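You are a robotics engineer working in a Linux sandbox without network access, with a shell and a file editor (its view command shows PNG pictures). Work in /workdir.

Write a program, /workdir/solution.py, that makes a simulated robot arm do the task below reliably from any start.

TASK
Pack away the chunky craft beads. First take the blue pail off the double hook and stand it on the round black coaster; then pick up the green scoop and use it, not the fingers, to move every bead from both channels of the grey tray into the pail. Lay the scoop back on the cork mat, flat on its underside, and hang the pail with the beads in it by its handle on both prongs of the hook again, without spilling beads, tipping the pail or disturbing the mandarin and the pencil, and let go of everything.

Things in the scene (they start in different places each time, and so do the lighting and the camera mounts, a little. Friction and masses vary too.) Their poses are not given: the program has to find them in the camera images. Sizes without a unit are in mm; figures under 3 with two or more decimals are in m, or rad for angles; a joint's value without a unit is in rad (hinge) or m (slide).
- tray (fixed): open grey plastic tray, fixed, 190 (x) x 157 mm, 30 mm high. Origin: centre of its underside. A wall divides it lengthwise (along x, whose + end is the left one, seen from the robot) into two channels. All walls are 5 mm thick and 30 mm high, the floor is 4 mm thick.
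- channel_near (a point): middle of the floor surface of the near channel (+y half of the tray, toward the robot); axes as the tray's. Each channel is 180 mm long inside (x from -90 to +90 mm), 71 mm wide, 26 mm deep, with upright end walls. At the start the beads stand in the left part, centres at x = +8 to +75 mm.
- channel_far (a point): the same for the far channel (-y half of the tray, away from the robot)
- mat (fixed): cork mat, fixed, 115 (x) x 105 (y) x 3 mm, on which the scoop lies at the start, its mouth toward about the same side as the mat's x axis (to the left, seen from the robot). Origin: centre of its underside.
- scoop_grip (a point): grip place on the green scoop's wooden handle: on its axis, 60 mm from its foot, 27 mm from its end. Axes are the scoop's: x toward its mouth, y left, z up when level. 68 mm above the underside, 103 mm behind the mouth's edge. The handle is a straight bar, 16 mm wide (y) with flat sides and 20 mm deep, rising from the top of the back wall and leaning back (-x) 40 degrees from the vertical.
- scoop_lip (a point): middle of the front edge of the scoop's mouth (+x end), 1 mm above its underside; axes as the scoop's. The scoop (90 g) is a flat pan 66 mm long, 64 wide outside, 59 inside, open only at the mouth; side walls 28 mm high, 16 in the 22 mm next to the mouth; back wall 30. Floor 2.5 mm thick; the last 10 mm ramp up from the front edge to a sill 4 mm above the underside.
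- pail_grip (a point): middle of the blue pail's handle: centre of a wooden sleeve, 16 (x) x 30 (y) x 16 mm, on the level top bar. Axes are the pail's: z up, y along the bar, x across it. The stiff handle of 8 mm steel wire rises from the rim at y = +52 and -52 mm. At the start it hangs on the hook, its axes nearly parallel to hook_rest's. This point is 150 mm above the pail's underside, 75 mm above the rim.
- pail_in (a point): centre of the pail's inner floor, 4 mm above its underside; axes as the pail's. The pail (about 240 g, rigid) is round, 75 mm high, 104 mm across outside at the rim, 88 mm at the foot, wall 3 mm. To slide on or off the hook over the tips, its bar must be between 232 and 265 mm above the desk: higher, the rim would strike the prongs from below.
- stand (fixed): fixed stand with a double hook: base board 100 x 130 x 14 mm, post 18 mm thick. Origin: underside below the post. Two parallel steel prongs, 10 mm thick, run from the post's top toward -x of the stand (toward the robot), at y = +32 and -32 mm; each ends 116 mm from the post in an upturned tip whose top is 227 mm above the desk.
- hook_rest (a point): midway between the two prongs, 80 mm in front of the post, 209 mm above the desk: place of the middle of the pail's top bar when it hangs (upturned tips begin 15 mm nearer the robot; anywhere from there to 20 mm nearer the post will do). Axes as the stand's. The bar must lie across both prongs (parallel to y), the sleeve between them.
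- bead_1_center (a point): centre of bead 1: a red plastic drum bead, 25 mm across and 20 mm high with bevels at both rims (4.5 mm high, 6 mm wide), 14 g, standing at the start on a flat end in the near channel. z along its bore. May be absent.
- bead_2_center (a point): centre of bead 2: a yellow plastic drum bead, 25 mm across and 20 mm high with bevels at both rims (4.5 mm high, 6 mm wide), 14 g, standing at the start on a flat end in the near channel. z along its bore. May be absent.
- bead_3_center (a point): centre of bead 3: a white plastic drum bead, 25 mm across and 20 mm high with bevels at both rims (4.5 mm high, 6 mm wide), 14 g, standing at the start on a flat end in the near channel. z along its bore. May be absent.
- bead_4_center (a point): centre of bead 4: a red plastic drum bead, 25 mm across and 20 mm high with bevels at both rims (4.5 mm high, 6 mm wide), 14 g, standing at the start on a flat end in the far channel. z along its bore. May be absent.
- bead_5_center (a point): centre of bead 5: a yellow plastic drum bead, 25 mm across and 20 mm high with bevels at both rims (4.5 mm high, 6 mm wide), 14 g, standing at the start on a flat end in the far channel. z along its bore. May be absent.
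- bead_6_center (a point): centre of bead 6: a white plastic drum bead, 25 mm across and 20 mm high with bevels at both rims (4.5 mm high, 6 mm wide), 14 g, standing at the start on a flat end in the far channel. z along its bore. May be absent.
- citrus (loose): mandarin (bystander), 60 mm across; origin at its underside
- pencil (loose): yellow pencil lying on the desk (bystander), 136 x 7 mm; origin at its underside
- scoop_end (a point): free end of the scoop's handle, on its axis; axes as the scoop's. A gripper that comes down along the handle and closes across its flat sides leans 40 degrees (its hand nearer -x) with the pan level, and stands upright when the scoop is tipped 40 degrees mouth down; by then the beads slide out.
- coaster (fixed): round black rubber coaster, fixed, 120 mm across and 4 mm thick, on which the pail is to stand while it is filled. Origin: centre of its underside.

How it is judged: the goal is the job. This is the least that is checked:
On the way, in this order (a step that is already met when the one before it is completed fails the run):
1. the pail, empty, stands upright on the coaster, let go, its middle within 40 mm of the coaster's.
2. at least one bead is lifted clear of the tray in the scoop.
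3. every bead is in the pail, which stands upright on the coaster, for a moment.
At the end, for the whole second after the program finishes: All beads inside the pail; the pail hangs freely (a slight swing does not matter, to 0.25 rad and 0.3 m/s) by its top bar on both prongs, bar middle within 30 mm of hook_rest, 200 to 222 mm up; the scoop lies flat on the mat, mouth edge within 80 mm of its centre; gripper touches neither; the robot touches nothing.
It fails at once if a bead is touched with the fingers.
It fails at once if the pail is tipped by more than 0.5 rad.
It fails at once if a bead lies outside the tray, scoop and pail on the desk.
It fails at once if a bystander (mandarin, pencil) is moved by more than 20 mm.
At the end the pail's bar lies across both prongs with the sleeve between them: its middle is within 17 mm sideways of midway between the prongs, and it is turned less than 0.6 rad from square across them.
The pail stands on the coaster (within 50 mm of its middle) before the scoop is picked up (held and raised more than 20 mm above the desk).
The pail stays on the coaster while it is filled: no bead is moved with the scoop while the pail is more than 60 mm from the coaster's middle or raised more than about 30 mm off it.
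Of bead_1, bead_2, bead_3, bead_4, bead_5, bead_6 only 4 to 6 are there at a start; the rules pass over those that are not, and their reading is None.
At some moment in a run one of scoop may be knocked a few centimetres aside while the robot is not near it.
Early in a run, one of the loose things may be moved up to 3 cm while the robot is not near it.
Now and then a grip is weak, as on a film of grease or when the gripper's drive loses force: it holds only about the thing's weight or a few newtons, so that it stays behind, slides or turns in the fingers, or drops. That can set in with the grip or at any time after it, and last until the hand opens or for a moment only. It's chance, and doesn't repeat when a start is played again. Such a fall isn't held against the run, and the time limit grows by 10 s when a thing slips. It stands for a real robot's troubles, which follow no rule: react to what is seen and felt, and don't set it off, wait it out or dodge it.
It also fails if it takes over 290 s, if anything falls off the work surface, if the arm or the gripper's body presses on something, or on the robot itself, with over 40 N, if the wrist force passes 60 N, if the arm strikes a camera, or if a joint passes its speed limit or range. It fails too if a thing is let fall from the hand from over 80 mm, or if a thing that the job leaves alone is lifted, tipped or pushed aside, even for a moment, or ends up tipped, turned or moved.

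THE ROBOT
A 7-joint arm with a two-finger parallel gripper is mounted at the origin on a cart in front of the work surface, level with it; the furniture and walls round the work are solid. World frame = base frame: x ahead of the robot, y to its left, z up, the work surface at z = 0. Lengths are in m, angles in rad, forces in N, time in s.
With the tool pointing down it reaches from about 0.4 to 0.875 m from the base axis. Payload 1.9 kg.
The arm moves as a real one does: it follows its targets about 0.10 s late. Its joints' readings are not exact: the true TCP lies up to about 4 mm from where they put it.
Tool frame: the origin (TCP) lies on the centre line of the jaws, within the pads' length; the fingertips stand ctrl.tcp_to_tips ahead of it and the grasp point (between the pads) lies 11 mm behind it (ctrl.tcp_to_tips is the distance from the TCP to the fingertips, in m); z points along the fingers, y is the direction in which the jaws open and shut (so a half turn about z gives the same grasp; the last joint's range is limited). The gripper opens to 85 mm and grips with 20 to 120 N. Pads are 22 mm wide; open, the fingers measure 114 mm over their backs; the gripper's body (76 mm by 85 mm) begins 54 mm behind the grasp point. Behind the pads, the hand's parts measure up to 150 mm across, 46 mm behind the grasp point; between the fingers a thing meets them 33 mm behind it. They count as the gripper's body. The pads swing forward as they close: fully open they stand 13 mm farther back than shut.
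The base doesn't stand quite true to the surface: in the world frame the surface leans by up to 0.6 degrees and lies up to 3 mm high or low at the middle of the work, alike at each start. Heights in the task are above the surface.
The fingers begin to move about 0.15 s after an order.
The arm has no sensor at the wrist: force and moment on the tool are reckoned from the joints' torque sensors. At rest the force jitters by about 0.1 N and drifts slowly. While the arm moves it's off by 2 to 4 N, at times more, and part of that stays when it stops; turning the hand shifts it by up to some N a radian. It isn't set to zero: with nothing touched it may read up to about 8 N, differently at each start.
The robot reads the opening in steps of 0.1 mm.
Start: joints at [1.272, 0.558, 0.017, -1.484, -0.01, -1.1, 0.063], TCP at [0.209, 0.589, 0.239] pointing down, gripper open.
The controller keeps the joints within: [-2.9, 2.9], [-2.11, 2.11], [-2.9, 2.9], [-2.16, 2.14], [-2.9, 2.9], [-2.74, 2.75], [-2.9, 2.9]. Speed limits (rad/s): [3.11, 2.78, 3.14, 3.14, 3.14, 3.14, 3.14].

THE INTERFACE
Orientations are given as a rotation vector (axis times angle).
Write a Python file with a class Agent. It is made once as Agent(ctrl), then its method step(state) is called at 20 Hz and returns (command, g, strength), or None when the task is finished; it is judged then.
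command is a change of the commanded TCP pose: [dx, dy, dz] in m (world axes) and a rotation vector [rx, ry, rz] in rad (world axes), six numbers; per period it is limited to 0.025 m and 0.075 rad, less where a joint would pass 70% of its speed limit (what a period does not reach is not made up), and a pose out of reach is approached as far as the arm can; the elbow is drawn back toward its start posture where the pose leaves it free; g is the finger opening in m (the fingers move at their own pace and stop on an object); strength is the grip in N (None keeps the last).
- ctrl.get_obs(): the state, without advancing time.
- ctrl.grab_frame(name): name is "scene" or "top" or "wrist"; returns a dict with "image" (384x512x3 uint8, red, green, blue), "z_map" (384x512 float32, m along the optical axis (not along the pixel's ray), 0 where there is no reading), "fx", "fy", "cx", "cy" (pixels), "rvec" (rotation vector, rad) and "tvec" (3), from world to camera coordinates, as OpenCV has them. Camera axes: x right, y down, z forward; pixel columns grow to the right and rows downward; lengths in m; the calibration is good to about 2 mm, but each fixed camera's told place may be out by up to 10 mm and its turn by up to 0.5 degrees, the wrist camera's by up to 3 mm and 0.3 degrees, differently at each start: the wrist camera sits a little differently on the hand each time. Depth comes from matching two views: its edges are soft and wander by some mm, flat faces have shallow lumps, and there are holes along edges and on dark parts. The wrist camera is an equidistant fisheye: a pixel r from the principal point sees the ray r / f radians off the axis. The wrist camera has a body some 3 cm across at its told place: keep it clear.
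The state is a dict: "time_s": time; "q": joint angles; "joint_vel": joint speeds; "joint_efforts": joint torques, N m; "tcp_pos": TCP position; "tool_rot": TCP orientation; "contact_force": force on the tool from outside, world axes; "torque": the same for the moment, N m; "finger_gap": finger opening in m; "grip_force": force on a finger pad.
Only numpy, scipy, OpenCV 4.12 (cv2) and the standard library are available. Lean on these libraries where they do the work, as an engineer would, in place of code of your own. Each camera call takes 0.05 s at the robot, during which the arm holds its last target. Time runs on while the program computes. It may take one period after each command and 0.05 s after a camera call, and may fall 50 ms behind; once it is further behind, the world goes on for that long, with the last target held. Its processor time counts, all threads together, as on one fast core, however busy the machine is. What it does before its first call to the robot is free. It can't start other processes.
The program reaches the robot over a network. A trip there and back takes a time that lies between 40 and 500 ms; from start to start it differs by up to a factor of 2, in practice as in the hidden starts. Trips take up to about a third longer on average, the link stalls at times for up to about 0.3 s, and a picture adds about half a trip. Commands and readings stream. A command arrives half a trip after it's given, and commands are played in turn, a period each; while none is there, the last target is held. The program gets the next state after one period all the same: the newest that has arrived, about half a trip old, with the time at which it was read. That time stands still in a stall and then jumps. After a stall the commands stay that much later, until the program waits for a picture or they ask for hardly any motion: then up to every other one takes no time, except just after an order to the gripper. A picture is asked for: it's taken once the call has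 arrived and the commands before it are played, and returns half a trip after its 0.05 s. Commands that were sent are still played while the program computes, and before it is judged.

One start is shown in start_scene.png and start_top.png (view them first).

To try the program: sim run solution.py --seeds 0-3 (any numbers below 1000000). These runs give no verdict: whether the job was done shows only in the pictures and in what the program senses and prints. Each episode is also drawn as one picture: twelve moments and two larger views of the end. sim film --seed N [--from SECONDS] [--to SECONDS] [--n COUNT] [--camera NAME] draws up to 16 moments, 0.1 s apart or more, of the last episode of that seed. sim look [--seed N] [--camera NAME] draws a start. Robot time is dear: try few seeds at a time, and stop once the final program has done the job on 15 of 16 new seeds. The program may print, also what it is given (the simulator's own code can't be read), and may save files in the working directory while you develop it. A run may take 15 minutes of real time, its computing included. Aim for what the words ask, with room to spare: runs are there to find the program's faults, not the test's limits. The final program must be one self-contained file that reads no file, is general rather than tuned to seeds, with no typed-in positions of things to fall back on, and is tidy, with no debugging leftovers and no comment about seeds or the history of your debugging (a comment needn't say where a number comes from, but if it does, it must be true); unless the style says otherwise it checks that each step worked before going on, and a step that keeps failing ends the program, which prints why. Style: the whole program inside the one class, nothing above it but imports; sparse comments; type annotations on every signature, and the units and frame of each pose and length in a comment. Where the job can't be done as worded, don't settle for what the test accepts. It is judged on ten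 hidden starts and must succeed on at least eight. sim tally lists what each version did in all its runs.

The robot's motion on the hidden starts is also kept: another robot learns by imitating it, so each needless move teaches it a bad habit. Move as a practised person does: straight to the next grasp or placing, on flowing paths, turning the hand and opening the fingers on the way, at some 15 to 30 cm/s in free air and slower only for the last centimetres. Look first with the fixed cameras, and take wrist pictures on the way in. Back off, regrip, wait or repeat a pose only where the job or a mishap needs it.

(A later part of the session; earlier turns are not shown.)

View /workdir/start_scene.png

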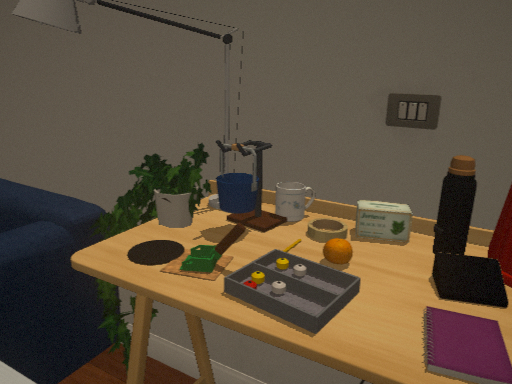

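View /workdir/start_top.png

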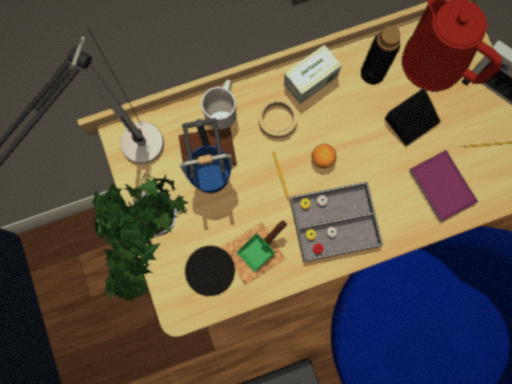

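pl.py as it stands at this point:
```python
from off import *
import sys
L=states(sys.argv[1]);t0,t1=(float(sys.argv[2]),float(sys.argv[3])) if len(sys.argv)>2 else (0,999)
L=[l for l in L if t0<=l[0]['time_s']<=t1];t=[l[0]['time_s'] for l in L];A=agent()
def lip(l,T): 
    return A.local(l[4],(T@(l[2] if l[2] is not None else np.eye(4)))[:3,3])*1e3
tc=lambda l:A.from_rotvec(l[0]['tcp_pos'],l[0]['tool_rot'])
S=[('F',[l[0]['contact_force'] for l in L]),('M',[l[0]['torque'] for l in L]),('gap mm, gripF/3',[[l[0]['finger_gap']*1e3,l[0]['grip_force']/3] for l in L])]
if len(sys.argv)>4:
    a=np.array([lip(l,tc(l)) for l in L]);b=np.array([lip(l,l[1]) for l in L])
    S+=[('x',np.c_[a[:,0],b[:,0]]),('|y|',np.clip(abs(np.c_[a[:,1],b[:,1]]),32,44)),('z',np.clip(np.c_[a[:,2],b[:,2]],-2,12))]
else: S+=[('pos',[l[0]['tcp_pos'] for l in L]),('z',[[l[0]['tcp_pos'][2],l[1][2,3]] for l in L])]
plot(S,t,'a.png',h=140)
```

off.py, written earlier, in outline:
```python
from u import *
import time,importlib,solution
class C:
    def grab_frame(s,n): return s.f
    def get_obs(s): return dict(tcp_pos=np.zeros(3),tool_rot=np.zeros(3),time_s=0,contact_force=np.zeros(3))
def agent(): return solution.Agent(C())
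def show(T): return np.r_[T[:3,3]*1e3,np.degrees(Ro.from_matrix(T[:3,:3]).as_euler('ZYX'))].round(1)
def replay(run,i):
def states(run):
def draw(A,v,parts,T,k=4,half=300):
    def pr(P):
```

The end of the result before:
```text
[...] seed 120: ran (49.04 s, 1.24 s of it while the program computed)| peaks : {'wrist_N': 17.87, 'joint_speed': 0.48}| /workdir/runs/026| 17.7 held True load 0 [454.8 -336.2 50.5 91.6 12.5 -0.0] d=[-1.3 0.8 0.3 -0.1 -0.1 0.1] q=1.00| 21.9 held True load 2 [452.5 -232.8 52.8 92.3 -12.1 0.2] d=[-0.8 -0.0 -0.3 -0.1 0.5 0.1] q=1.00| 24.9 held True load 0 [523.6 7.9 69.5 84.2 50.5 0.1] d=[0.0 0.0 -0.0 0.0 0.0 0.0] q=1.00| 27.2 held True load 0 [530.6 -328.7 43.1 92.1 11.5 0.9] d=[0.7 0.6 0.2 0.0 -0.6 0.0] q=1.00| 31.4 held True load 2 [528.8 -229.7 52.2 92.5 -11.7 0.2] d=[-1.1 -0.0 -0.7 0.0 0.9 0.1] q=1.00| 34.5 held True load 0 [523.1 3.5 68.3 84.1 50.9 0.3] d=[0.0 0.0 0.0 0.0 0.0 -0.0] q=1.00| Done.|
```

```bash
cd /workdir && cat out_110-111.txt | grep -v held; grep -v held out_123.txt; python3 pl.py 024 0 60
```

View /workdir/a.png

```text
seed 110: ran (55.96 s, 1.43 s of it while the program computed)
  peaks (forces smoothed over 0.04 s; joint_speed as a share of its limit): {'wrist_N': 34.15, 'joint_speed': 0.6}
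  printed:
    /workdir/runs/024
    4.4 find_pail [715.7 -86.9 207.0 -3.2 0.4 0.6] d=[15.4 1.2 -2.0 -3.2 0.4 0.6] q=0.89
    4.4 find_hook [713.1 -88.6 208.2 2.0 0.0 0.0] d=[-2.5 -1.8 1.2 5.1 -0.4 -0.6] q=0.99
    4.4 find_coaster [518.9 21.8 -0.5 0.0 0.0 0.0] d=[14.9 1.8 -0.5 0.0 0.0 0.0] q=1.00
    9.3 find_scoop [533.3 -73.7 4.1 78.7 -0.2 0.7] d=[0.8 0.6 1.1 -0.0 -0.2 0.7] q=0.96
    13.3 find_scoop [534.3 -71.6 2.7 79.0 -0.5 0.7] d=[2.2 -0.6 -1.4 0.3 -0.4 0.0] q=1.00
    17.0 find_tray [505.0 -310.3 -2.2 86.3 -0.5 0.4] d=[3.6 -0.8 -2.2 0.1 -0.5 0.4] q=1.00
    beads 4 [[0.072, 0.02], [0.062, -0.018], [0.072, -0.053], [0.018, -0.054]]
    26.4 find_tray [504.8 -310.9 -1.9 86.2 -0.5 0.3] d=[-0.6 0.2 0.3 -0.0 0.0 -0.1] q=1.00
    beads 3 [[0.072, -0.054], [0.063, -0.02], [0.018, -0.055]]
    38.7 find_pail [518.5 19.9 154.7 -86.7 0.4 -0.5] d=[1.9 -0.2 -0.9 5.9 0.4 -0.5] q=0.98
    38.7 find_scoop [541.1 -120.9 11.3 80.7 -10.1 0.2] d=[-40.6 -17.9 6.1 1.1 -10.1 0.2] q=0.97
    41.3 find_scoop [542.1 -117.9 10.2 80.6 -10.7 0.7] d=[2.9 -0.5 -1.7 -0.2 -0.6 0.5] q=1.00
    47.5 find_pail [518.6 19.4 155.0 -86.4 0.5 -0.4] d=[0.4 0.0 0.3 0.3 0.1 0.1] q=0.98
    54.5 find_pail [713.1 -88.4 206.3 6.3 0.5 -0.2] d=[0.0 0.1 -1.9 4.3 0.5 -0.2] q=0.82
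    54.5 find_scoop [528.9 -82.4 2.2 80.3 -0.2 0.0] d=[-4.9 1.0 -2.3 0.6 -0.2 0.0] q=0.94
    Done.
seed 111: ran (55.58 s, 1.4 s of it while the program computed)
  peaks (forces smoothed over 0.04 s; joint_speed as a share of its limit): {'wrist_N': 16.13, 'joint_speed': 0.58}
  printed:
    /workdir/runs/023
    4.6 find_pail [711.9 -82.6 203.6 5.0 -0.0 0.4] d=[-2.4 11.1 -5.4 5.0 -0.0 0.4] q=0.87
    4.6 find_hook [713.2 -87.2 206.3 2.2 0.0 0.0] d=[0.9 -4.7 2.7 -2.9 0.0 -0.4] q=0.99
    4.6 find_coaster [505.2 17.5 -3.1 0.0 0.0 0.0] d=[-4.8 9.5 -3.1 0.0 0.0 0.0] q=1.00
    9.6 find_scoop [495.8 -65.3 1.4 79.6 0.1 0.0] d=[0.6 -0.6 -1.6 0.9 0.1 0.0] q=0.94
    13.7 find_scoop [497.9 -60.8 1.2 79.4 -0.5 0.3] d=[4.8 -1.2 -0.2 -0.1 -0.6 0.2] q=1.00
    17.7 find_tray [498.8 -312.7 -4.0 96.2 -0.5 0.4] d=[4.0 -5.0 -4.0 1.2 -0.5 0.4] q=0.95
    beads 5 [[0.014, -0.055], [0.071, 0.055], [0.068, -0.055], [0.059, -0.02], [0.062, 0.023]]
    27.3 find_tray [498.5 -314.1 -2.9 96.0 -0.6 0.3] d=[-1.4 0.4 1.0 -0.2 -0.1 -0.0] q=1.00
    beads 3 [[0.06, -0.02], [0.068, -0.056], [0.016, -0.055]]
    39.6 find_pail [505.6 17.8 153.8 -90.4 -0.2 -0.4] d=[-0.3 0.4 1.1 1.4 -0.2 -0.4] q=0.97
    39.6 find_scoop [559.0 96.7 152.8 -163.9 -24.8 -19.7] d=[165.6 -50.4 149.1 113.0 -24.8 -19.7] q=0.29
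    47.4 find_pail [714.0 -87.8 204.8 2.9 0.3 1.2] d=[0.8 -0.6 -1.4 0.8 0.3 1.2] q=0.80
    47.4 find_scoop [506.9 -49.2 1.8 114.7 -1.2 -0.3] d=[14.6 -16.1 -1.9 31.6 -1.2 -0.3] q=0.93
    49.2 find_scoop [508.1 -45.0 1.9 114.7 -0.9 -0.1] d=[3.4 -2.9 0.1 -0.0 0.3 0.2] q=1.00
    54.1 find_scoop [490.2 -62.3 1.9 82.7 -0.5 0.2] d=[-0.4 -1.1 -2.2 -0.5 -0.5 0.2] q=1.00
    Done.
seed 110 drawn, picture: /workdir/pics/film_58_110.png
seed 111 drawn, picture: /workdir/pics/film_58_111.png
2 run
seed 123: ran (60.18 s, 1.58 s of it while the program computed)
  peaks (forces smoothed over 0.04 s; joint_speed as a share of its limit): {'wrist_N': 14.74, 'joint_speed': 0.48}
  printed:
    /workdir/runs/025
    4.5 find_pail [709.8 -66.9 206.0 -12.0 1.9 0.6] d=[-7.1 -10.4 -3.0 -12.0 1.9 0.6] q=0.88
    4.5 find_hook [709.4 -68.4 207.9 -8.8 0.0 0.0] d=[-0.1 -1.6 1.9 3.2 -1.9 -0.7] q=0.99
    4.5 find_coaster [541.0 22.3 -1.7 0.0 0.0 0.0] d=[-9.0 -9.7 -1.7 0.0 0.0 0.0] q=0.95
    9.6 find_scoop [506.4 -69.3 4.0 113.9 -0.4 -0.8] d=[1.5 -0.5 1.0 -0.0 -0.4 -0.8] q=0.97
    14.4 find_scoop [507.1 -66.9 2.9 113.3 -0.7 -0.4] d=[1.9 -1.5 -1.1 -0.6 -0.3 0.4] q=1.00
    18.2 find_tray [495.4 -318.9 -1.8 85.1 -0.5 0.3] d=[4.7 1.6 -1.8 0.3 -0.5 0.3] q=1.00
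    beads 5 [[0.013, -0.057], [0.064, 0.023], [0.019, 0.022], [0.064, -0.056], [0.052, 0.055]]
    28.0 find_tray [495.3 -319.8 -1.5 85.0 -0.5 0.4] d=[-0.9 0.0 0.3 -0.1 -0.0 0.0] q=1.00
    beads 2 [[0.013, -0.057], [0.063, -0.056]]
    40.8 find_pail [540.9 20.7 155.1 -93.9 0.5 -0.1] d=[1.6 0.1 0.4 3.4 0.5 -0.1] q=0.96
    40.8 find_scoop [581.6 -102.3 5.7 107.1 -5.4 0.1] d=[-53.9 -55.7 0.4 6.8 -5.4 0.1] q=0.96
    44.0 find_scoop [581.5 -99.9 5.7 106.6 -6.4 -0.1] d=[2.3 -0.6 -0.2 -0.5 -1.0 -0.2] q=1.00
    51.1 find_pail [541.1 20.7 155.2 -93.9 0.6 -0.2] d=[-0.0 0.1 0.1 -0.0 0.0 -0.1] q=0.96
    58.7 find_pail [712.2 -69.7 206.8 -7.2 0.1 0.0] d=[3.0 -0.8 -1.1 1.7 0.1 0.0] q=0.82
    58.7 find_scoop [515.8 -62.7 2.7 100.4 -0.7 -0.9] d=[-3.2 1.9 -2.5 0.1 -0.7 -0.9] q=0.95
    Done.
seed 123 drawn, picture: /workdir/pics/film_59_123.png
1 run
```

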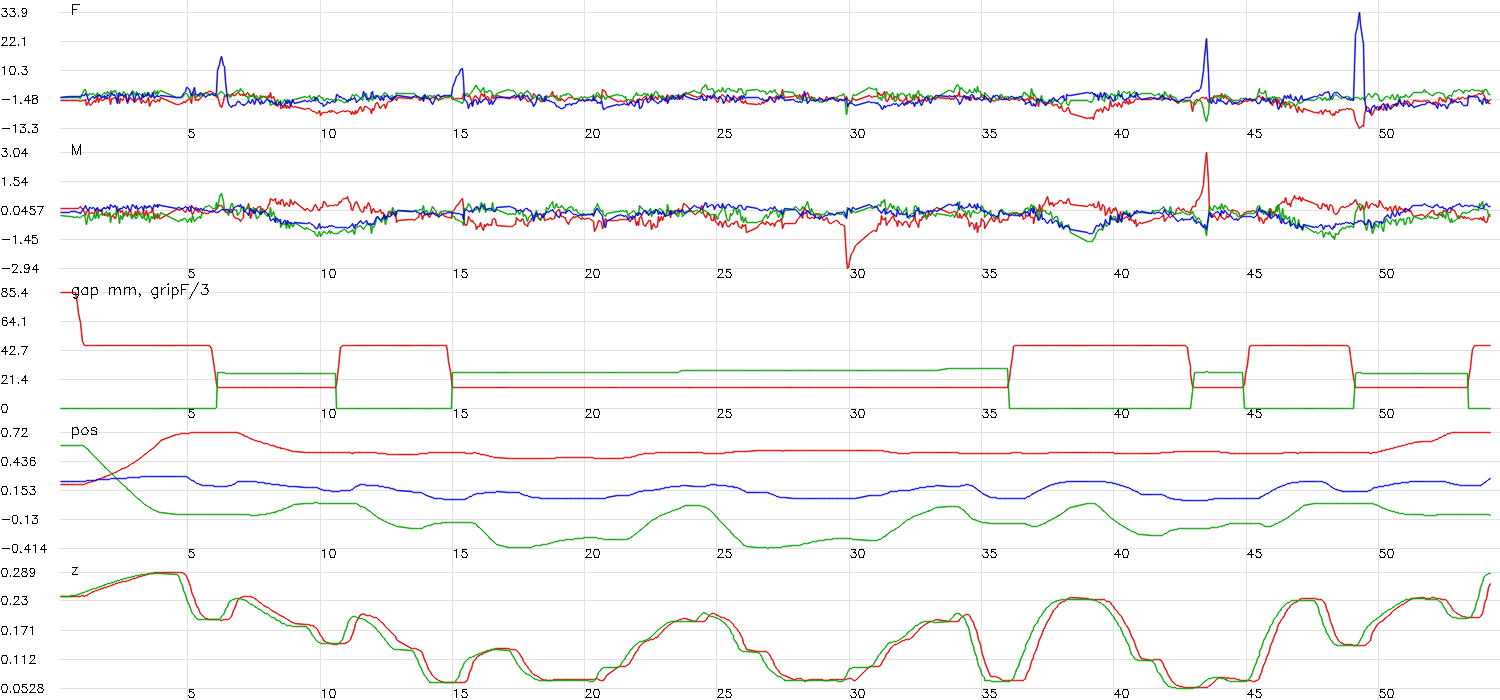

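```bash
cd /workdir && python3 - <<'EOF'
from off import *
L=states('024')
for l in L:
    t=l[0]['time_s']
    if 48.4<t<49.9 or 5.6<t<6.7: print(f"{t:.2f} z {l[0]['tcp_pos'][2]*1e3:.1f} tgt {l[1][2,3]*1e3:.1f} gap {l[0]['finger_gap']*1e3:.1f} cmd {l[3]*1e3:.0f} gf {l[0]['grip_force']:.0f} F {l[0]['contact_force'].round(1)}")
EOF
```

```bash
cd /workdir && cat sh.py; python3 sh.py 023 "11" b.png; ls runs/023
```

```text
5.63 z 196.0 tgt 192.0 gap 46.0 cmd 0 gf 0 F [ 0.8  0.3 -0.2]
5.68 z 194.4 tgt 192.0 gap 46.0 cmd 0 gf 0 F [ 1.   0.6 -0.7]
5.74 z 193.4 tgt 192.0 gap 46.0 cmd 0 gf 0 F [ 1.3  0.7 -0.3]
5.79 z 193.0 tgt 192.0 gap 46.0 cmd 0 gf 0 F [1.6 0.6 0.1]
5.83 z 192.8 tgt 192.0 gap 46.0 cmd 0 gf 0 F [1.5 0.5 0.1]
5.90 z 192.4 tgt 192.0 gap 43.5 cmd 0 gf 0 F [1.4 0.5 0.7]
5.93 z 192.2 tgt 192.0 gap 38.9 cmd 0 gf 0 F [1.  0.4 0.5]
6.00 z 191.8 tgt 192.0 gap 29.0 cmd 0 gf 0 F [ 0.7 -0.2 -0. ]
6.03 z 191.6 tgt 192.0 gap 23.9 cmd 0 gf 0 F [ 0.6 -0.2 -0.2]
6.08 z 191.4 tgt 192.0 gap 17.7 cmd 0 gf 1 F [-0.9 -0.4  1.3]
6.14 z 191.4 tgt 192.1 gap 14.9 cmd 0 gf 78 F [ 0.1  0.5 10.2]
6.19 z 191.3 tgt 192.9 gap 14.9 cmd 0 gf 78 F [-3.1  0.9 12.6]
6.24 z 191.3 tgt 194.6 gap 14.9 cmd 0 gf 78 F [-4.5  1.4 14.7]
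6.29 z 191.3 tgt 197.6 gap 14.9 cmd 0 gf 78 F [-4.9  1.4 15.7]
6.34 z 191.3 tgt 201.9 gap 14.9 cmd 0 gf 78 F [-2.6  0.9 12.3]
6.39 z 191.4 tgt 207.1 gap 14.9 cmd 0 gf 78 F [-0.1  0.4 11.6]
6.44 z 191.5 tgt 213.0 gap 14.9 cmd 0 gf 77 F [-0.5 -0.   5.6]
6.49 z 191.7 tgt 218.8 gap 14.9 cmd 0 gf 77 F [-0.   0.3 -1.7]
6.54 z 192.6 tgt 224.2 gap 14.9 cmd 0 gf 77 F [ 0.5  0.3 -3.4]
6.59 z 194.6 tgt 228.5 gap 14.9 cmd 0 gf 77 F [-0.2 -0.7 -4.3]
6.64 z 198.0 tgt 231.5 gap 14.9 cmd 0 gf 77 F [ 0.4 -0.3 -4.7]
6.69 z 203.7 tgt 233.3 gap 14.9 cmd 0 gf 77 F [ 0.8  0.5 -4. ]
48.44 z 154.1 tgt 140.3 gap 46.0 cmd 46 gf 0 F [-7. -0.  1.]
48.49 z 149.9 tgt 140.1 gap 46.0 cmd 46 gf 0 F [-6.9 -0.4  0.7]
48.52 z 147.5 tgt 140.0 gap 46.0 cmd 46 gf 0 F [-5.9 -0.8  0.5]
48.57 z 145.2 tgt 140.0 gap 46.0 cmd 0 gf 0 F [-6.1 -1.2 -0.1]
48.64 z 142.6 tgt 140.0 gap 46.0 cmd 0 gf 0 F [-5.6 -0.9 -1. ]
48.69 z 141.7 tgt 140.0 gap 46.0 cmd 0 gf 0 F [-5.8 -0.7 -1. ]
48.74 z 141.3 tgt 140.0 gap 46.0 cmd 0 gf 0 F [-5.8 -0.6 -0.8]
48.79 z 141.1 tgt 140.0 gap 46.0 cmd 0 gf 0 F [-5.3 -0.5 -1.2]
48.83 z 140.9 tgt 140.0 gap 46.0 cmd 0 gf 0 F [-5.5 -0.5 -1.5]
48.88 z 140.7 tgt 140.0 gap 44.6 cmd 0 gf 0 F [-5.6 -0.8 -1.4]
48.93 z 140.5 tgt 140.0 gap 37.7 cmd 0 gf 0 F [-5.2 -0.9 -2. ]
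48.97 z 140.4 tgt 140.0 gap 32.7 cmd 0 gf 0 F [-5.6 -1.2 -1.7]
49.03 z 140.2 tgt 140.0 gap 22.7 cmd 0 gf 0 F [-6.  -1.3 -2.1]
49.03 z 140.2 tgt 140.0 gap 22.7 cmd 0 gf 0 F [-6.  -1.3 -2.1]
49.12 z 140.1 tgt 140.2 gap 15.0 cmd 0 gf 77 F [-10.2  -0.8  24.6]
49.19 z 140.1 tgt 141.0 gap 15.0 cmd 0 gf 78 F [-11.7  -1.   27.8]
49.24 z 140.1 tgt 143.0 gap 15.0 cmd 0 gf 78 F [-12.6  -0.8  31.3]
49.28 z 140.1 tgt 146.5 gap 15.0 cmd 0 gf 78 F [-13.3  -1.1  33.9]
49.32 z 140.1 tgt 151.5 gap 15.0 cmd 0 gf 78 F [-12.9  -1.8  28.9]
49.38 z 140.2 tgt 157.6 gap 15.0 cmd 0 gf 77 F [-12.4  -0.7  23. ]
49.42 z 140.2 tgt 163.9 gap 15.0 cmd 0 gf 77 F [-12.6  -1.4  21.1]
49.48 z 140.3 tgt 169.5 gap 14.9 cmd 0 gf 77 F [-7.8 -1.9 -1.3]
49.53 z 141.0 tgt 174.2 gap 14.9 cmd 0 gf 77 F [-4.7 -0.3 -6.3]
49.58 z 142.8 tgt 177.9 gap 14.9 cmd 0 gf 77 F [-4.7  0.1 -6.7]
49.63 z 146.3 tgt 180.7 gap 14.9 cmd 0 gf 77 F [-4.9  0.6 -6.3]
49.67 z 150.5 tgt 183.2 gap 14.9 cmd 0 gf 77 F [-6.4 -0.1 -7.2]
49.74 z 159.7 tgt 185.4 gap 14.9 cmd 0 gf 77 F [-8.1 -0.7 -5.4]
49.78 z 166.0 tgt 187.7 gap 14.9 cmd 0 gf 77 F [-7.6 -0.7 -4.3]
49.83 z 172.6 tgt 189.9 gap 14.9 cmd 0 gf 77 F [-5.7  0.7 -4.2]
49.88 z 176.7 tgt 192.0 gap 14.9 cmd 0 gf 77 F [-5.2  0.6 -5.3]
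```

```text
from off import *
import glob,sys
fs=sorted(glob.glob(f'runs/{sys.argv[1]}/[0-9]*.pkl'))
idx=eval(sys.argv[2]) if len(sys.argv)>2 else range(2,len(fs))
ims=[]
for i in idx:
    d=load(fs[i]);im=d[1]['image'][...,::-1].copy();cv2.putText(im,f"{i} t={d[3]['time_s']:.1f}",(5,20),0,.6,(0,255,255),2);ims.append(im)
sheet(ims,min(4,len(ims)),sys.argv[3] if len(sys.argv)>3 else 'b.png')
00.pkl
01.pkl
02.pkl
03.pkl
04.pkl
05.pkl
06.pkl
07.pkl
08.pkl
09.pkl
10.pkl
11.pkl
12.pkl
13.pkl
14.pkl
15.pkl
log.pkl
Traceback (most recent call last):
  File "/workdir/sh.py", line 6, in <module>
    for i in idx:
             ^^^
TypeError: 'int' object is not iterable
```

```bash
cd /workdir && python3 sh.py 023 "[11,12,13,14]" b.png
```

View /workdir/b.png

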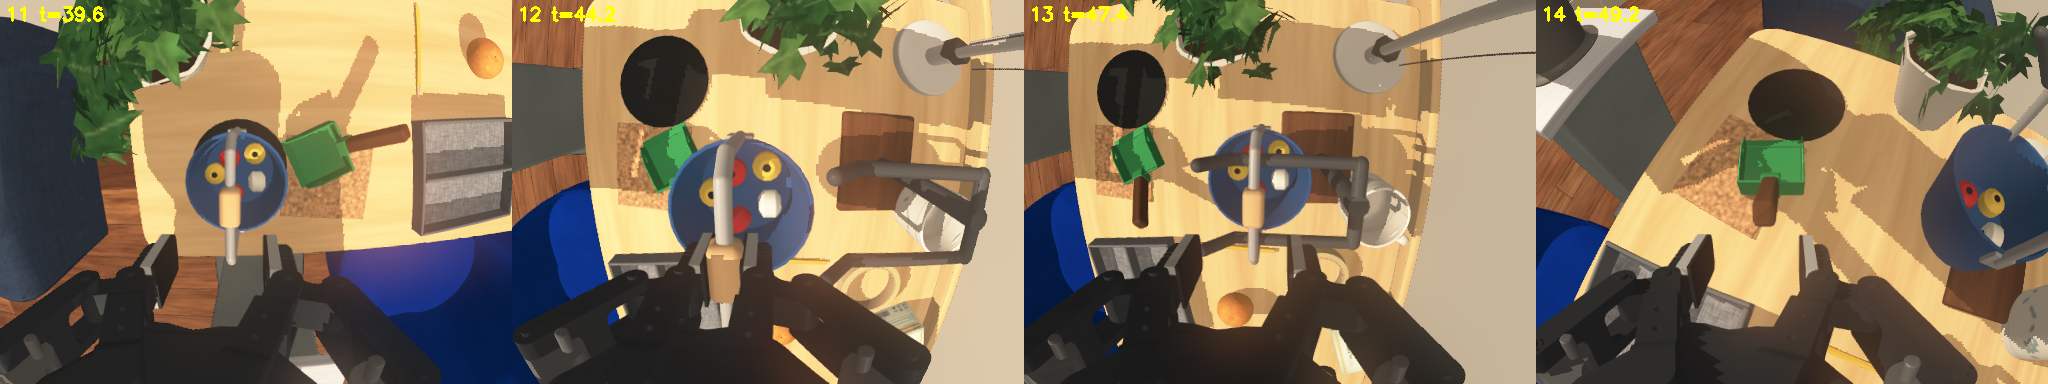

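```bash
cd /workdir && cat > t10.py <<'EOF'
from off import *
import glob
for f in sorted(glob.glob('runs/0*/[0-9]*.pkl')):
    run,i=f.split('/')[1],int(f.split('/')[2][:2])
    if i<2 or int(run)<4: continue
    try: A,v=replay(run,i)
    except Exception as e: continue
    if not hasattr(A,'scoop'): continue
    green = v.green & v.solid & (v.points[..., 2] > -0.02)
    green &= np.linalg.norm(v.points - A.scoop[:3, 3], axis=-1) < 0.25
    _, labels, stats, _ = cv2.connectedComponentsWithStats(A.grown(green, 1).astype(np.uint8))
    P=[green & (labels == k) for k in np.flatnonzero(stats[:, cv2.CC_STAT_AREA] > 300) if k]
    if len(P)>1 and A.held is None:
        print(run,i,[(round(float(np.median(np.log(v.image[p])@(-2,1,1))),2),round(float(np.median(np.log(v.image[p])@(-1,0,1))),2),int(np.median(v.points[p][:,2])*1e3),int(np.linalg.norm(np.median(v.points[p],0)-A.world(A.scoop,(-.033,0,.01)))*1e3),int(p.sum())) for p in P])
EOF
python3 t10.py
```

```text
004 2 [(-0.04, -0.34, 144, 246, 2266), (-0.3, -0.45, 146, 240, 214), (1.0, 0.15, 9, 16, 1676)]
004 4 [(-0.02, -0.3, 126, 236, 1216), (0.54, -0.08, 0, 19, 2118), (0.11, -0.28, 15, 34, 227)]
004 5 [(-0.02, -0.28, 125, 257, 189), (-0.07, -0.31, 125, 236, 956), (0.49, -0.1, 0, 17, 1762)]
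004 6 [(0.09, -0.21, 126, 260, 245), (-0.08, -0.31, 128, 238, 718), (0.42, -0.13, 0, 19, 1406)]
004 7 [(-0.07, -0.32, 128, 239, 773), (0.31, -0.18, -1, 23, 1013)]
005 2 [(0.38, -0.13, 141, 251, 1181), (1.13, 0.25, 14, 7, 1663)]
005 4 [(0.35, -0.15, 124, 240, 784), (0.15, -0.26, 116, 247, 209), (0.36, -0.15, 90, 211, 197), (1.09, 0.22, 3, 12, 2112), (1.25, 0.28, 17, 40, 243)]
005 8 [(1.05, 0.21, 4, 19, 1015), (1.17, 0.26, 17, 40, 322)]
005 14 [(0.34, -0.15, 144, 244, 7180), (1.13, 0.24, 7, 56, 2490)]
005 16 [(0.38, -0.14, 141, 257, 2279), (1.15, 0.25, 8, 53, 1580)]
005 17 [(0.21, -0.21, 113, 254, 567), (1.0, 0.19, 5, 16, 2044)]
005 18 [(0.32, -0.16, 15, 274, 257), (0.29, -0.16, 107, 218, 313), (0.36, -0.15, 91, 197, 213), (1.07, 0.21, 4, 11, 2267), (1.23, 0.28, 17, 39, 242)]
006 2 [(0.34, -0.18, 138, 239, 855), (1.14, 0.24, 6, 11, 1625)]
006 4 [(0.31, -0.2, 129, 231, 1182), (0.29, -0.2, 92, 203, 217), (0.32, -0.22, 97, 236, 209), (1.2, 0.26, 6, 52, 2328)]
006 5 [(0.29, -0.21, 102, 237, 364), (0.34, -0.2, 86, 222, 265), (1.18, 0.25, 5, 9, 2347)]
006 12 [(0.06, -0.33, 140, 245, 3875), (0.32, -0.18, 113, 220, 218), (0.42, -0.12, 124, 259, 246), (0.48, -0.09, 148, 261, 767), (1.05, 0.22, 5, 9, 2565)]
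006 14 [(0.33, -0.19, 135, 247, 657), (1.14, 0.24, 4, 9, 1718)]
007 4 [(0.18, -0.19, 114, 240, 544), (0.05, -0.26, 91, 224, 241), (0.91, 0.13, 2, 17, 1759), (0.22, -0.21, 15, 36, 260)]
007 11 [(0.11, -0.3, 136, 243, 4003), (0.54, -0.04, 146, 257, 1147), (0.83, 0.1, 2, 9, 2524)]
007 13 [(0.47, -0.09, 126, 252, 259), (0.32, -0.19, 135, 251, 217), (1.06, 0.2, 2, 7, 1640)]
008 2 [(0.52, -0.07, 151, 252, 326), (0.46, -0.12, 134, 256, 148), (0.44, -0.12, 140, 254, 1233), (0.12, -0.31, 151, 236, 212), (1.15, 0.24, 9, 5, 1768)]
008 4 [(0.27, -0.2, 101, 217, 214), (0.37, -0.2, 82, 197, 181), (1.16, 0.25, 5, 13, 2136), (1.31, 0.3, 24, 38, 283)]
008 11 [(0.12, -0.31, 140, 240, 4003), (0.37, -0.18, 118, 221, 194), (0.56, -0.05, 151, 259, 1007), (1.08, 0.22, 6, 11, 2595)]
008 13 [(0.53, -0.06, 151, 260, 337), (0.38, -0.17, 138, 247, 868), (1.16, 0.24, 7, 6, 1697)]
009 2 [(0.53, -0.07, 146, 254, 229), (0.36, -0.16, 135, 257, 1180), (0.13, -0.31, 147, 242, 230), (1.08, 0.2, 4, 8, 1736)]
009 4 [(0.3, -0.2, 82, 217, 254), (1.12, 0.21, 3, 19, 1858), (1.24, 0.27, 21, 36, 209), (1.25, 0.28, 16, 32, 268)]
009 11 [(0.12, -0.31, 138, 250, 4249), (0.92, 0.16, 1, 68, 2625), (0.6, -0.02, 147, 261, 1007)]
009 12 [(0.3, -0.22, 96, 225, 266), (1.12, 0.21, 3, 17, 2155), (1.26, 0.28, 16, 34, 263)]
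009 15 [(0.12, -0.3, 138, 250, 4296), (0.59, -0.02, 147, 261, 1021), (0.95, 0.16, 2, 12, 2553)]
009 17 [(0.54, -0.06, 145, 260, 273), (0.33, -0.18, 134, 256, 1144), (1.09, 0.2, 2, 11, 1758)]
010 2 [(0.37, -0.15, 124, 258, 286), (1.08, 0.19, 6, 8, 1712)]
010 4 [(0.23, -0.25, 80, 221, 223), (1.02, 0.15, 4, 13, 2087), (1.15, 0.21, 18, 37, 245)]
010 11 [(0.07, -0.34, 140, 251, 3863), (0.56, -0.04, 148, 263, 765), (0.96, 0.15, 5, 26, 2634)]
010 12 [(0.19, -0.28, 16, 261, 382), (0.23, -0.25, 106, 209, 393), (-0.08, -0.43, 141, 210, 239), (0.22, -0.26, 93, 195, 199), (1.01, 0.15, 4, 12, 2188), (1.17, 0.21, 21, 40, 251)]
010 13 [(0.07, -0.34, 141, 250, 3738), (0.25, -0.23, 113, 227, 161), (0.42, -0.12, 135, 267, 211), (0.56, -0.04, 148, 263, 770), (0.95, 0.14, 5, 8, 2584)]
010 15 [(0.29, -0.2, 135, 261, 875), (1.08, 0.19, 4, 9, 1780)]
011 2 [(-0.08, -0.32, 140, 241, 1462), (0.46, -0.08, 10, 13, 1785)]
011 4 [(0.18, -0.18, 21, 269, 195), (0.75, 0.04, 5, 13, 2020), (-0.14, -0.37, 20, 35, 277)]
011 14 [(0.05, -0.29, 145, 244, 8113), (0.62, -0.02, 10, 60, 2466)]
011 15 [(0.04, -0.27, 94, 256, 261), (0.67, 0.01, 9, 18, 1819), (-0.14, -0.36, 21, 36, 215), (-0.08, -0.33, 16, 34, 280)]
011 17 [(0.04, -0.29, 145, 244, 8114), (0.66, 0.02, 5, 15, 2607)]
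011 19 [(-0.02, -0.31, 139, 256, 2658), (0.44, -0.09, 4, 16, 1770)]
012 2 [(0.28, -0.22, 137, 252, 969), (1.02, 0.18, 8, 10, 1673)]
012 4 [(0.28, -0.22, 83, 221, 289), (1.09, 0.2, 2, 12, 2032), (1.13, 0.22, 16, 37, 239)]
012 11 [(-0.01, -0.37, 135, 239, 1112), (0.33, -0.16, 130, 256, 484), (-0.03, -0.37, 145, 249, 999), (0.35, -0.15, 120, 262, 181), (0.34, -0.19, 146, 262, 619), (0.91, 0.14, 3, 8, 2442)]
012 13 [(0.33, -0.17, 125, 255, 467), (0.3, -0.21, 147, 262, 314), (1.01, 0.18, 4, 44, 1638)]
012 14 [(0.26, -0.22, 63, 231, 986), (0.24, -0.22, 132, 222, 1766), (0.27, -0.22, 90, 185, 240), (1.08, 0.2, 3, 15, 2002), (1.11, 0.21, 18, 36, 229)]
012 15 [(0.25, -0.23, 33, 234, 748), (0.26, -0.22, 131, 215, 2486), (0.27, -0.22, 89, 183, 266), (0.28, -0.22, 94, 228, 211), (1.06, 0.19, 3, 13, 2216), (1.1, 0.21, 18, 39, 233)]
012 16 [(0.07, -0.31, 113, 243, 533), (0.27, -0.22, 89, 222, 200), (1.08, 0.2, 2, 12, 2165), (1.12, 0.22, 18, 39, 283)]
013 2 [(0.22, -0.19, 140, 245, 1347), (1.13, 0.25, 6, 12, 1762)]
013 4 [(0.23, -0.2, 126, 236, 1095), (0.3, -0.18, 94, 238, 282), (1.13, 0.24, 1, 14, 2079), (1.15, 0.25, 15, 41, 243)]
013 11 [(0.08, -0.3, 139, 241, 3831), (0.36, -0.13, 123, 258, 400), (0.29, -0.19, 146, 261, 619), (1.11, 0.24, 4, 35, 2467)]
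013 12 [(0.25, -0.19, 23, 264, 461), (0.26, -0.18, 130, 230, 1406), (0.28, -0.18, 91, 200, 203), (0.31, -0.18, 94, 241, 207), (1.14, 0.25, 1, 14, 2109), (1.15, 0.26, 16, 40, 252)]
013 13 [(0.08, -0.29, 138, 241, 4046), (0.39, -0.11, 120, 256, 260), (0.29, -0.19, 146, 261, 663), (1.11, 0.24, 3, 10, 2525)]
013 15 [(0.33, -0.15, 135, 251, 1064), (-0.01, -0.35, 146, 237, 227), (1.13, 0.25, 2, 10, 1813)]
014 2 [(0.45, -0.09, 131, 250, 247), (1.15, 0.26, 13, 9, 1564)]
014 4 [(0.3, -0.16, 133, 232, 1428), (0.33, -0.16, 19, 267, 229), (0.36, -0.15, 93, 202, 219), (0.36, -0.16, 97, 241, 209), (1.16, 0.26, 7, 9, 2369)]
014 8 [(0.2, -0.2, 126, 250, 603), (0.36, -0.15, 93, 226, 258), (1.17, 0.26, 6, 8, 2059), (1.22, 0.28, 19, 43, 261)]
014 15 [(0.14, -0.28, 137, 238, 1519), (0.07, -0.31, 147, 244, 1011), (0.46, -0.08, 125, 258, 213), (0.49, -0.09, 150, 259, 729), (1.05, 0.23, 6, 10, 2497)]
014 17 [(0.45, -0.08, 129, 254, 231), (1.16, 0.26, 7, 6, 1587)]
015 2 [(0.15, -0.22, 141, 244, 1416), (0.65, 0.03, 10, 11, 1832)]
015 3 [(0.09, -0.25, 142, 247, 4780), (0.71, 0.08, 3, 24, 1212)]
015 4 [(0.09, -0.25, 143, 247, 6917), (0.44, -0.06, 14, 32, 750)]
015 6 [(0.09, -0.24, 91, 201, 218), (0.84, 0.1, 4, 15, 2218), (0.26, -0.17, 24, 38, 211)]
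015 13 [(0.09, -0.25, 142, 247, 5850), (0.66, 0.06, 5, 10, 2689)]
015 15 [(0.11, -0.24, 137, 258, 1476), (0.23, -0.21, 149, 265, 244), (0.67, 0.03, 10, 46, 1820)]
015 16 [(0.12, -0.22, 98, 252, 287), (0.81, 0.1, 10, 12, 2054), (0.29, -0.15, 17, 37, 297)]
015 17 [(0.07, -0.24, 93, 205, 208), (0.83, 0.1, 5, 11, 2157), (0.31, -0.15, 20, 41, 284)]
016 2 [(0.01, -0.32, 145, 256, 2456), (-0.18, -0.42, 151, 227, 253), (0.64, 0.01, 12, 9, 1729)]
016 4 [(-0.04, -0.28, 95, 218, 203), (0.48, -0.09, 5, 12, 2128), (0.2, -0.22, 20, 38, 265)]
016 8 [(0.02, -0.24, 130, 197, 1936), (0.08, -0.18, 16, 217, 429), (0.63, 0.02, 65, 63, 290)]
016 9 [(0.04, -0.25, 135, 202, 3069), (0.09, -0.22, 8, 221, 298)]
016 10 [(0.03, -0.26, 137, 205, 2883), (0.11, -0.2, 6, 220, 264)]
017 2 [(0.14, -0.22, 143, 249, 2314), (0.58, -0.03, 11, 11, 1694)]
017 4 [(0.23, -0.21, 102, 222, 245), (0.82, 0.07, 3, 12, 2102), (0.14, -0.25, 19, 38, 273)]
017 9 [(0.77, 0.08, 4, 29, 640), (0.81, 0.11, 66, 35, 1635)]
018 4 [(0.07, -0.22, 105, 244, 189), (0.74, 0.04, 4, 11, 2377)]
018 11 [(-0.05, -0.36, 136, 243, 1789), (0.02, -0.35, 145, 250, 1424), (0.44, -0.1, 149, 262, 771), (0.68, 0.02, 6, 9, 2563)]
018 12 [(-0.13, -0.39, 140, 244, 416), (0.09, -0.26, 136, 251, 863), (0.51, -0.08, 148, 262, 417), (0.71, 0.03, 5, 26, 1041)]
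018 13 [(-0.04, -0.37, 139, 244, 842), (0.06, -0.34, 141, 252, 1099), (0.54, -0.07, 149, 262, 664), (0.76, 0.05, 6, 31, 1012), (0.35, -0.12, 21, 35, 204)]
018 15 [(0.31, -0.16, 127, 257, 220), (1.08, 0.2, 5, 14, 1661)]
019 2 [(0.01, -0.32, 145, 256, 2456), (-0.18, -0.42, 151, 227, 253), (0.64, 0.01, 12, 9, 1729)]
019 4 [(-0.04, -0.28, 98, 220, 180), (0.5, -0.08, 5, 12, 2075), (0.18, -0.23, 19, 38, 249)]
019 8 [(0.05, -0.24, 134, 200, 2629), (0.06, -0.23, 14, 220, 488), (-0.24, -0.38, 92, 170, 187), (0.72, 0.06, 60, 62, 529)]
019 9 [(-0.2, -0.4, 71, 162, 247), (-0.03, -0.33, 142, 189, 10329), (-0.09, -0.38, 177, 235, 242), (0.54, -0.05, 30, 16, 703)]
020 2 [(0.17, -0.21, 142, 253, 2120), (0.02, -0.33, 150, 229, 218), (0.6, -0.02, 10, 10, 1712)]
020 4 [(0.24, -0.21, 104, 224, 277), (0.19, -0.24, 84, 206, 179), (0.82, 0.07, 2, 12, 2132), (0.14, -0.25, 19, 38, 270)]
020 7 [(0.8, 0.1, 35, 20, 490), (0.84, 0.11, 58, 41, 653)]
020 9 [(0.29, -0.2, 93, 253, 197), (0.25, -0.22, 91, 239, 240), (0.8, 0.06, 4, 11, 2169), (0.16, -0.24, 21, 41, 270)]
020 16 [(-0.15, -0.38, 139, 244, 1063), (0.08, -0.26, 131, 255, 301), (-0.04, -0.36, 147, 252, 920), (-0.03, -0.32, 123, 265, 156), (0.2, -0.18, 149, 263, 551), (0.77, 0.06, 6, 79, 2028)]
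020 18 [(-0.14, -0.37, 139, 243, 1098), (0.13, -0.23, 133, 260, 251), (-0.04, -0.35, 147, 251, 934), (0.17, -0.19, 149, 263, 561), (0.75, 0.06, 6, 10, 2454)]
020 20 [(0.15, -0.2, 149, 262, 297), (0.13, -0.23, 127, 256, 298), (0.57, -0.03, 6, 13, 1560)]
021 2 [(0.01, -0.32, 145, 256, 2462), (-0.18, -0.42, 152, 227, 255), (0.64, 0.01, 12, 9, 1733)]
021 4 [(0.49, -0.09, 4, 12, 2070), (0.18, -0.23, 18, 39, 256)]
021 8 [(0.05, -0.24, 134, 201, 2651), (0.09, -0.21, 12, 218, 414), (0.82, 0.11, 34, 86, 237)]
021 9 [(-0.03, -0.32, 145, 156, 9831), (-0.18, -0.41, 179, 211, 768), (0.49, -0.06, 33, 27, 713), (0.39, -0.1, 41, 27, 495)]
021 13 [(0.0, -0.3, 145, 249, 5142), (0.48, -0.05, 5, 9, 2356)]
021 15 [(0.11, -0.28, 150, 261, 445), (0.01, -0.29, 138, 256, 1018), (0.62, -0.01, 6, 6, 1707)]
022 2 [(-0.11, -0.34, 9, 35, 210), (-0.12, -0.35, 9, 4, 293)]
022 4 [(0.11, -0.24, 96, 251, 186), (0.12, -0.23, 90, 238, 218), (0.34, -0.14, 2, 14, 2078), (0.1, -0.25, 16, 36, 241)]
022 11 [(0.04, -0.33, 131, 240, 883), (0.02, -0.33, 145, 253, 1213), (0.29, -0.18, 117, 238, 225), (0.28, -0.18, 116, 266, 203), (0.03, -0.29, 148, 265, 495), (0.35, -0.13, 5, 7, 2491)]
022 16 [(0.19, -0.2, 101, 243, 341), (0.06, -0.26, 89, 229, 220), (0.25, -0.17, 5, 13, 2028), (0.06, -0.26, 21, 40, 267)]
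023 2 [(0.29, -0.18, 129, 260, 312), (1.05, 0.2, 10, 9, 1705)]
023 4 [(0.6, -0.02, 3, 13, 2105), (-0.0, -0.31, 18, 37, 200)]
023 11 [(-0.04, -0.38, 138, 248, 3432), (0.16, -0.25, 111, 231, 251), (0.25, -0.22, 149, 261, 894), (0.21, -0.19, 4, 38, 2376)]
023 13 [(0.28, -0.18, 127, 255, 380), (-0.08, -0.4, 147, 247, 204), (1.01, 0.18, 4, 36, 1604)]
023 14 [(-0.01, -0.28, 129, 223, 2610), (0.65, 0.01, 4, 10, 2317)]
023 15 [(-0.06, -0.31, 100, 239, 294), (0.59, -0.03, 4, 11, 2159), (0.02, -0.29, 20, 41, 260)]
024 2 [(0.25, -0.19, 140, 253, 1623), (1.09, 0.21, 8, 14, 1860)]
024 4 [(0.27, -0.19, 90, 202, 253), (1.02, 0.19, 5, 13, 1912), (1.11, 0.22, 18, 38, 238)]
024 11 [(0.12, -0.24, 141, 247, 4910), (1.07, 0.2, 9, 49, 2493), (0.29, -0.19, 149, 263, 735)]
024 12 [(0.25, -0.18, 93, 236, 186), (1.05, 0.2, 8, 12, 2142), (1.09, 0.22, 15, 37, 257)]
024 13 [(0.11, -0.25, 141, 247, 5060), (0.29, -0.18, 118, 219, 157), (0.29, -0.19, 149, 263, 704), (1.07, 0.21, 6, 10, 2610)]
024 15 [(0.34, -0.15, 139, 256, 1098), (-0.01, -0.36, 148, 238, 206), (1.09, 0.21, 5, 11, 1863)]
025 2 [(0.35, -0.17, 151, 252, 678), (0.34, -0.16, 139, 242, 1681), (1.15, 0.24, 6, 19, 1612)]
025 4 [(0.3, -0.18, 126, 232, 1071), (0.27, -0.19, 88, 202, 147), (1.09, 0.22, 5, 11, 2156)]
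025 11 [(0.3, -0.18, 145, 242, 6620), (1.13, 0.23, 6, 81, 2677)]
025 12 [(0.02, -0.34, 120, 226, 215), (0.33, -0.19, 99, 217, 237), (1.12, 0.23, 5, 14, 1882), (1.21, 0.26, 19, 39, 172), (1.21, 0.26, 13, 37, 276)]
025 13 [(0.3, -0.19, 145, 242, 6663), (1.13, 0.24, 6, 9, 2495)]
025 15 [(0.36, -0.16, 141, 254, 2354), (0.01, -0.34, 148, 226, 239), (1.15, 0.24, 6, 11, 1682)]
026 2 [(0.43, -0.11, 124, 253, 223), (1.13, 0.24, 8, 14, 1640)]
026 4 [(0.4, -0.16, 125, 243, 708), (0.33, -0.18, 86, 212, 175), (1.17, 0.25, 4, 10, 2165)]
026 11 [(0.1, -0.31, 138, 241, 3141), (0.48, -0.09, 128, 258, 250), (0.54, -0.05, 147, 259, 710), (1.03, 0.21, 3, 10, 2482)]
026 13 [(0.4, -0.14, 132, 250, 602), (0.51, -0.08, 147, 260, 283), (1.15, 0.24, 3, 9, 1614)]
```

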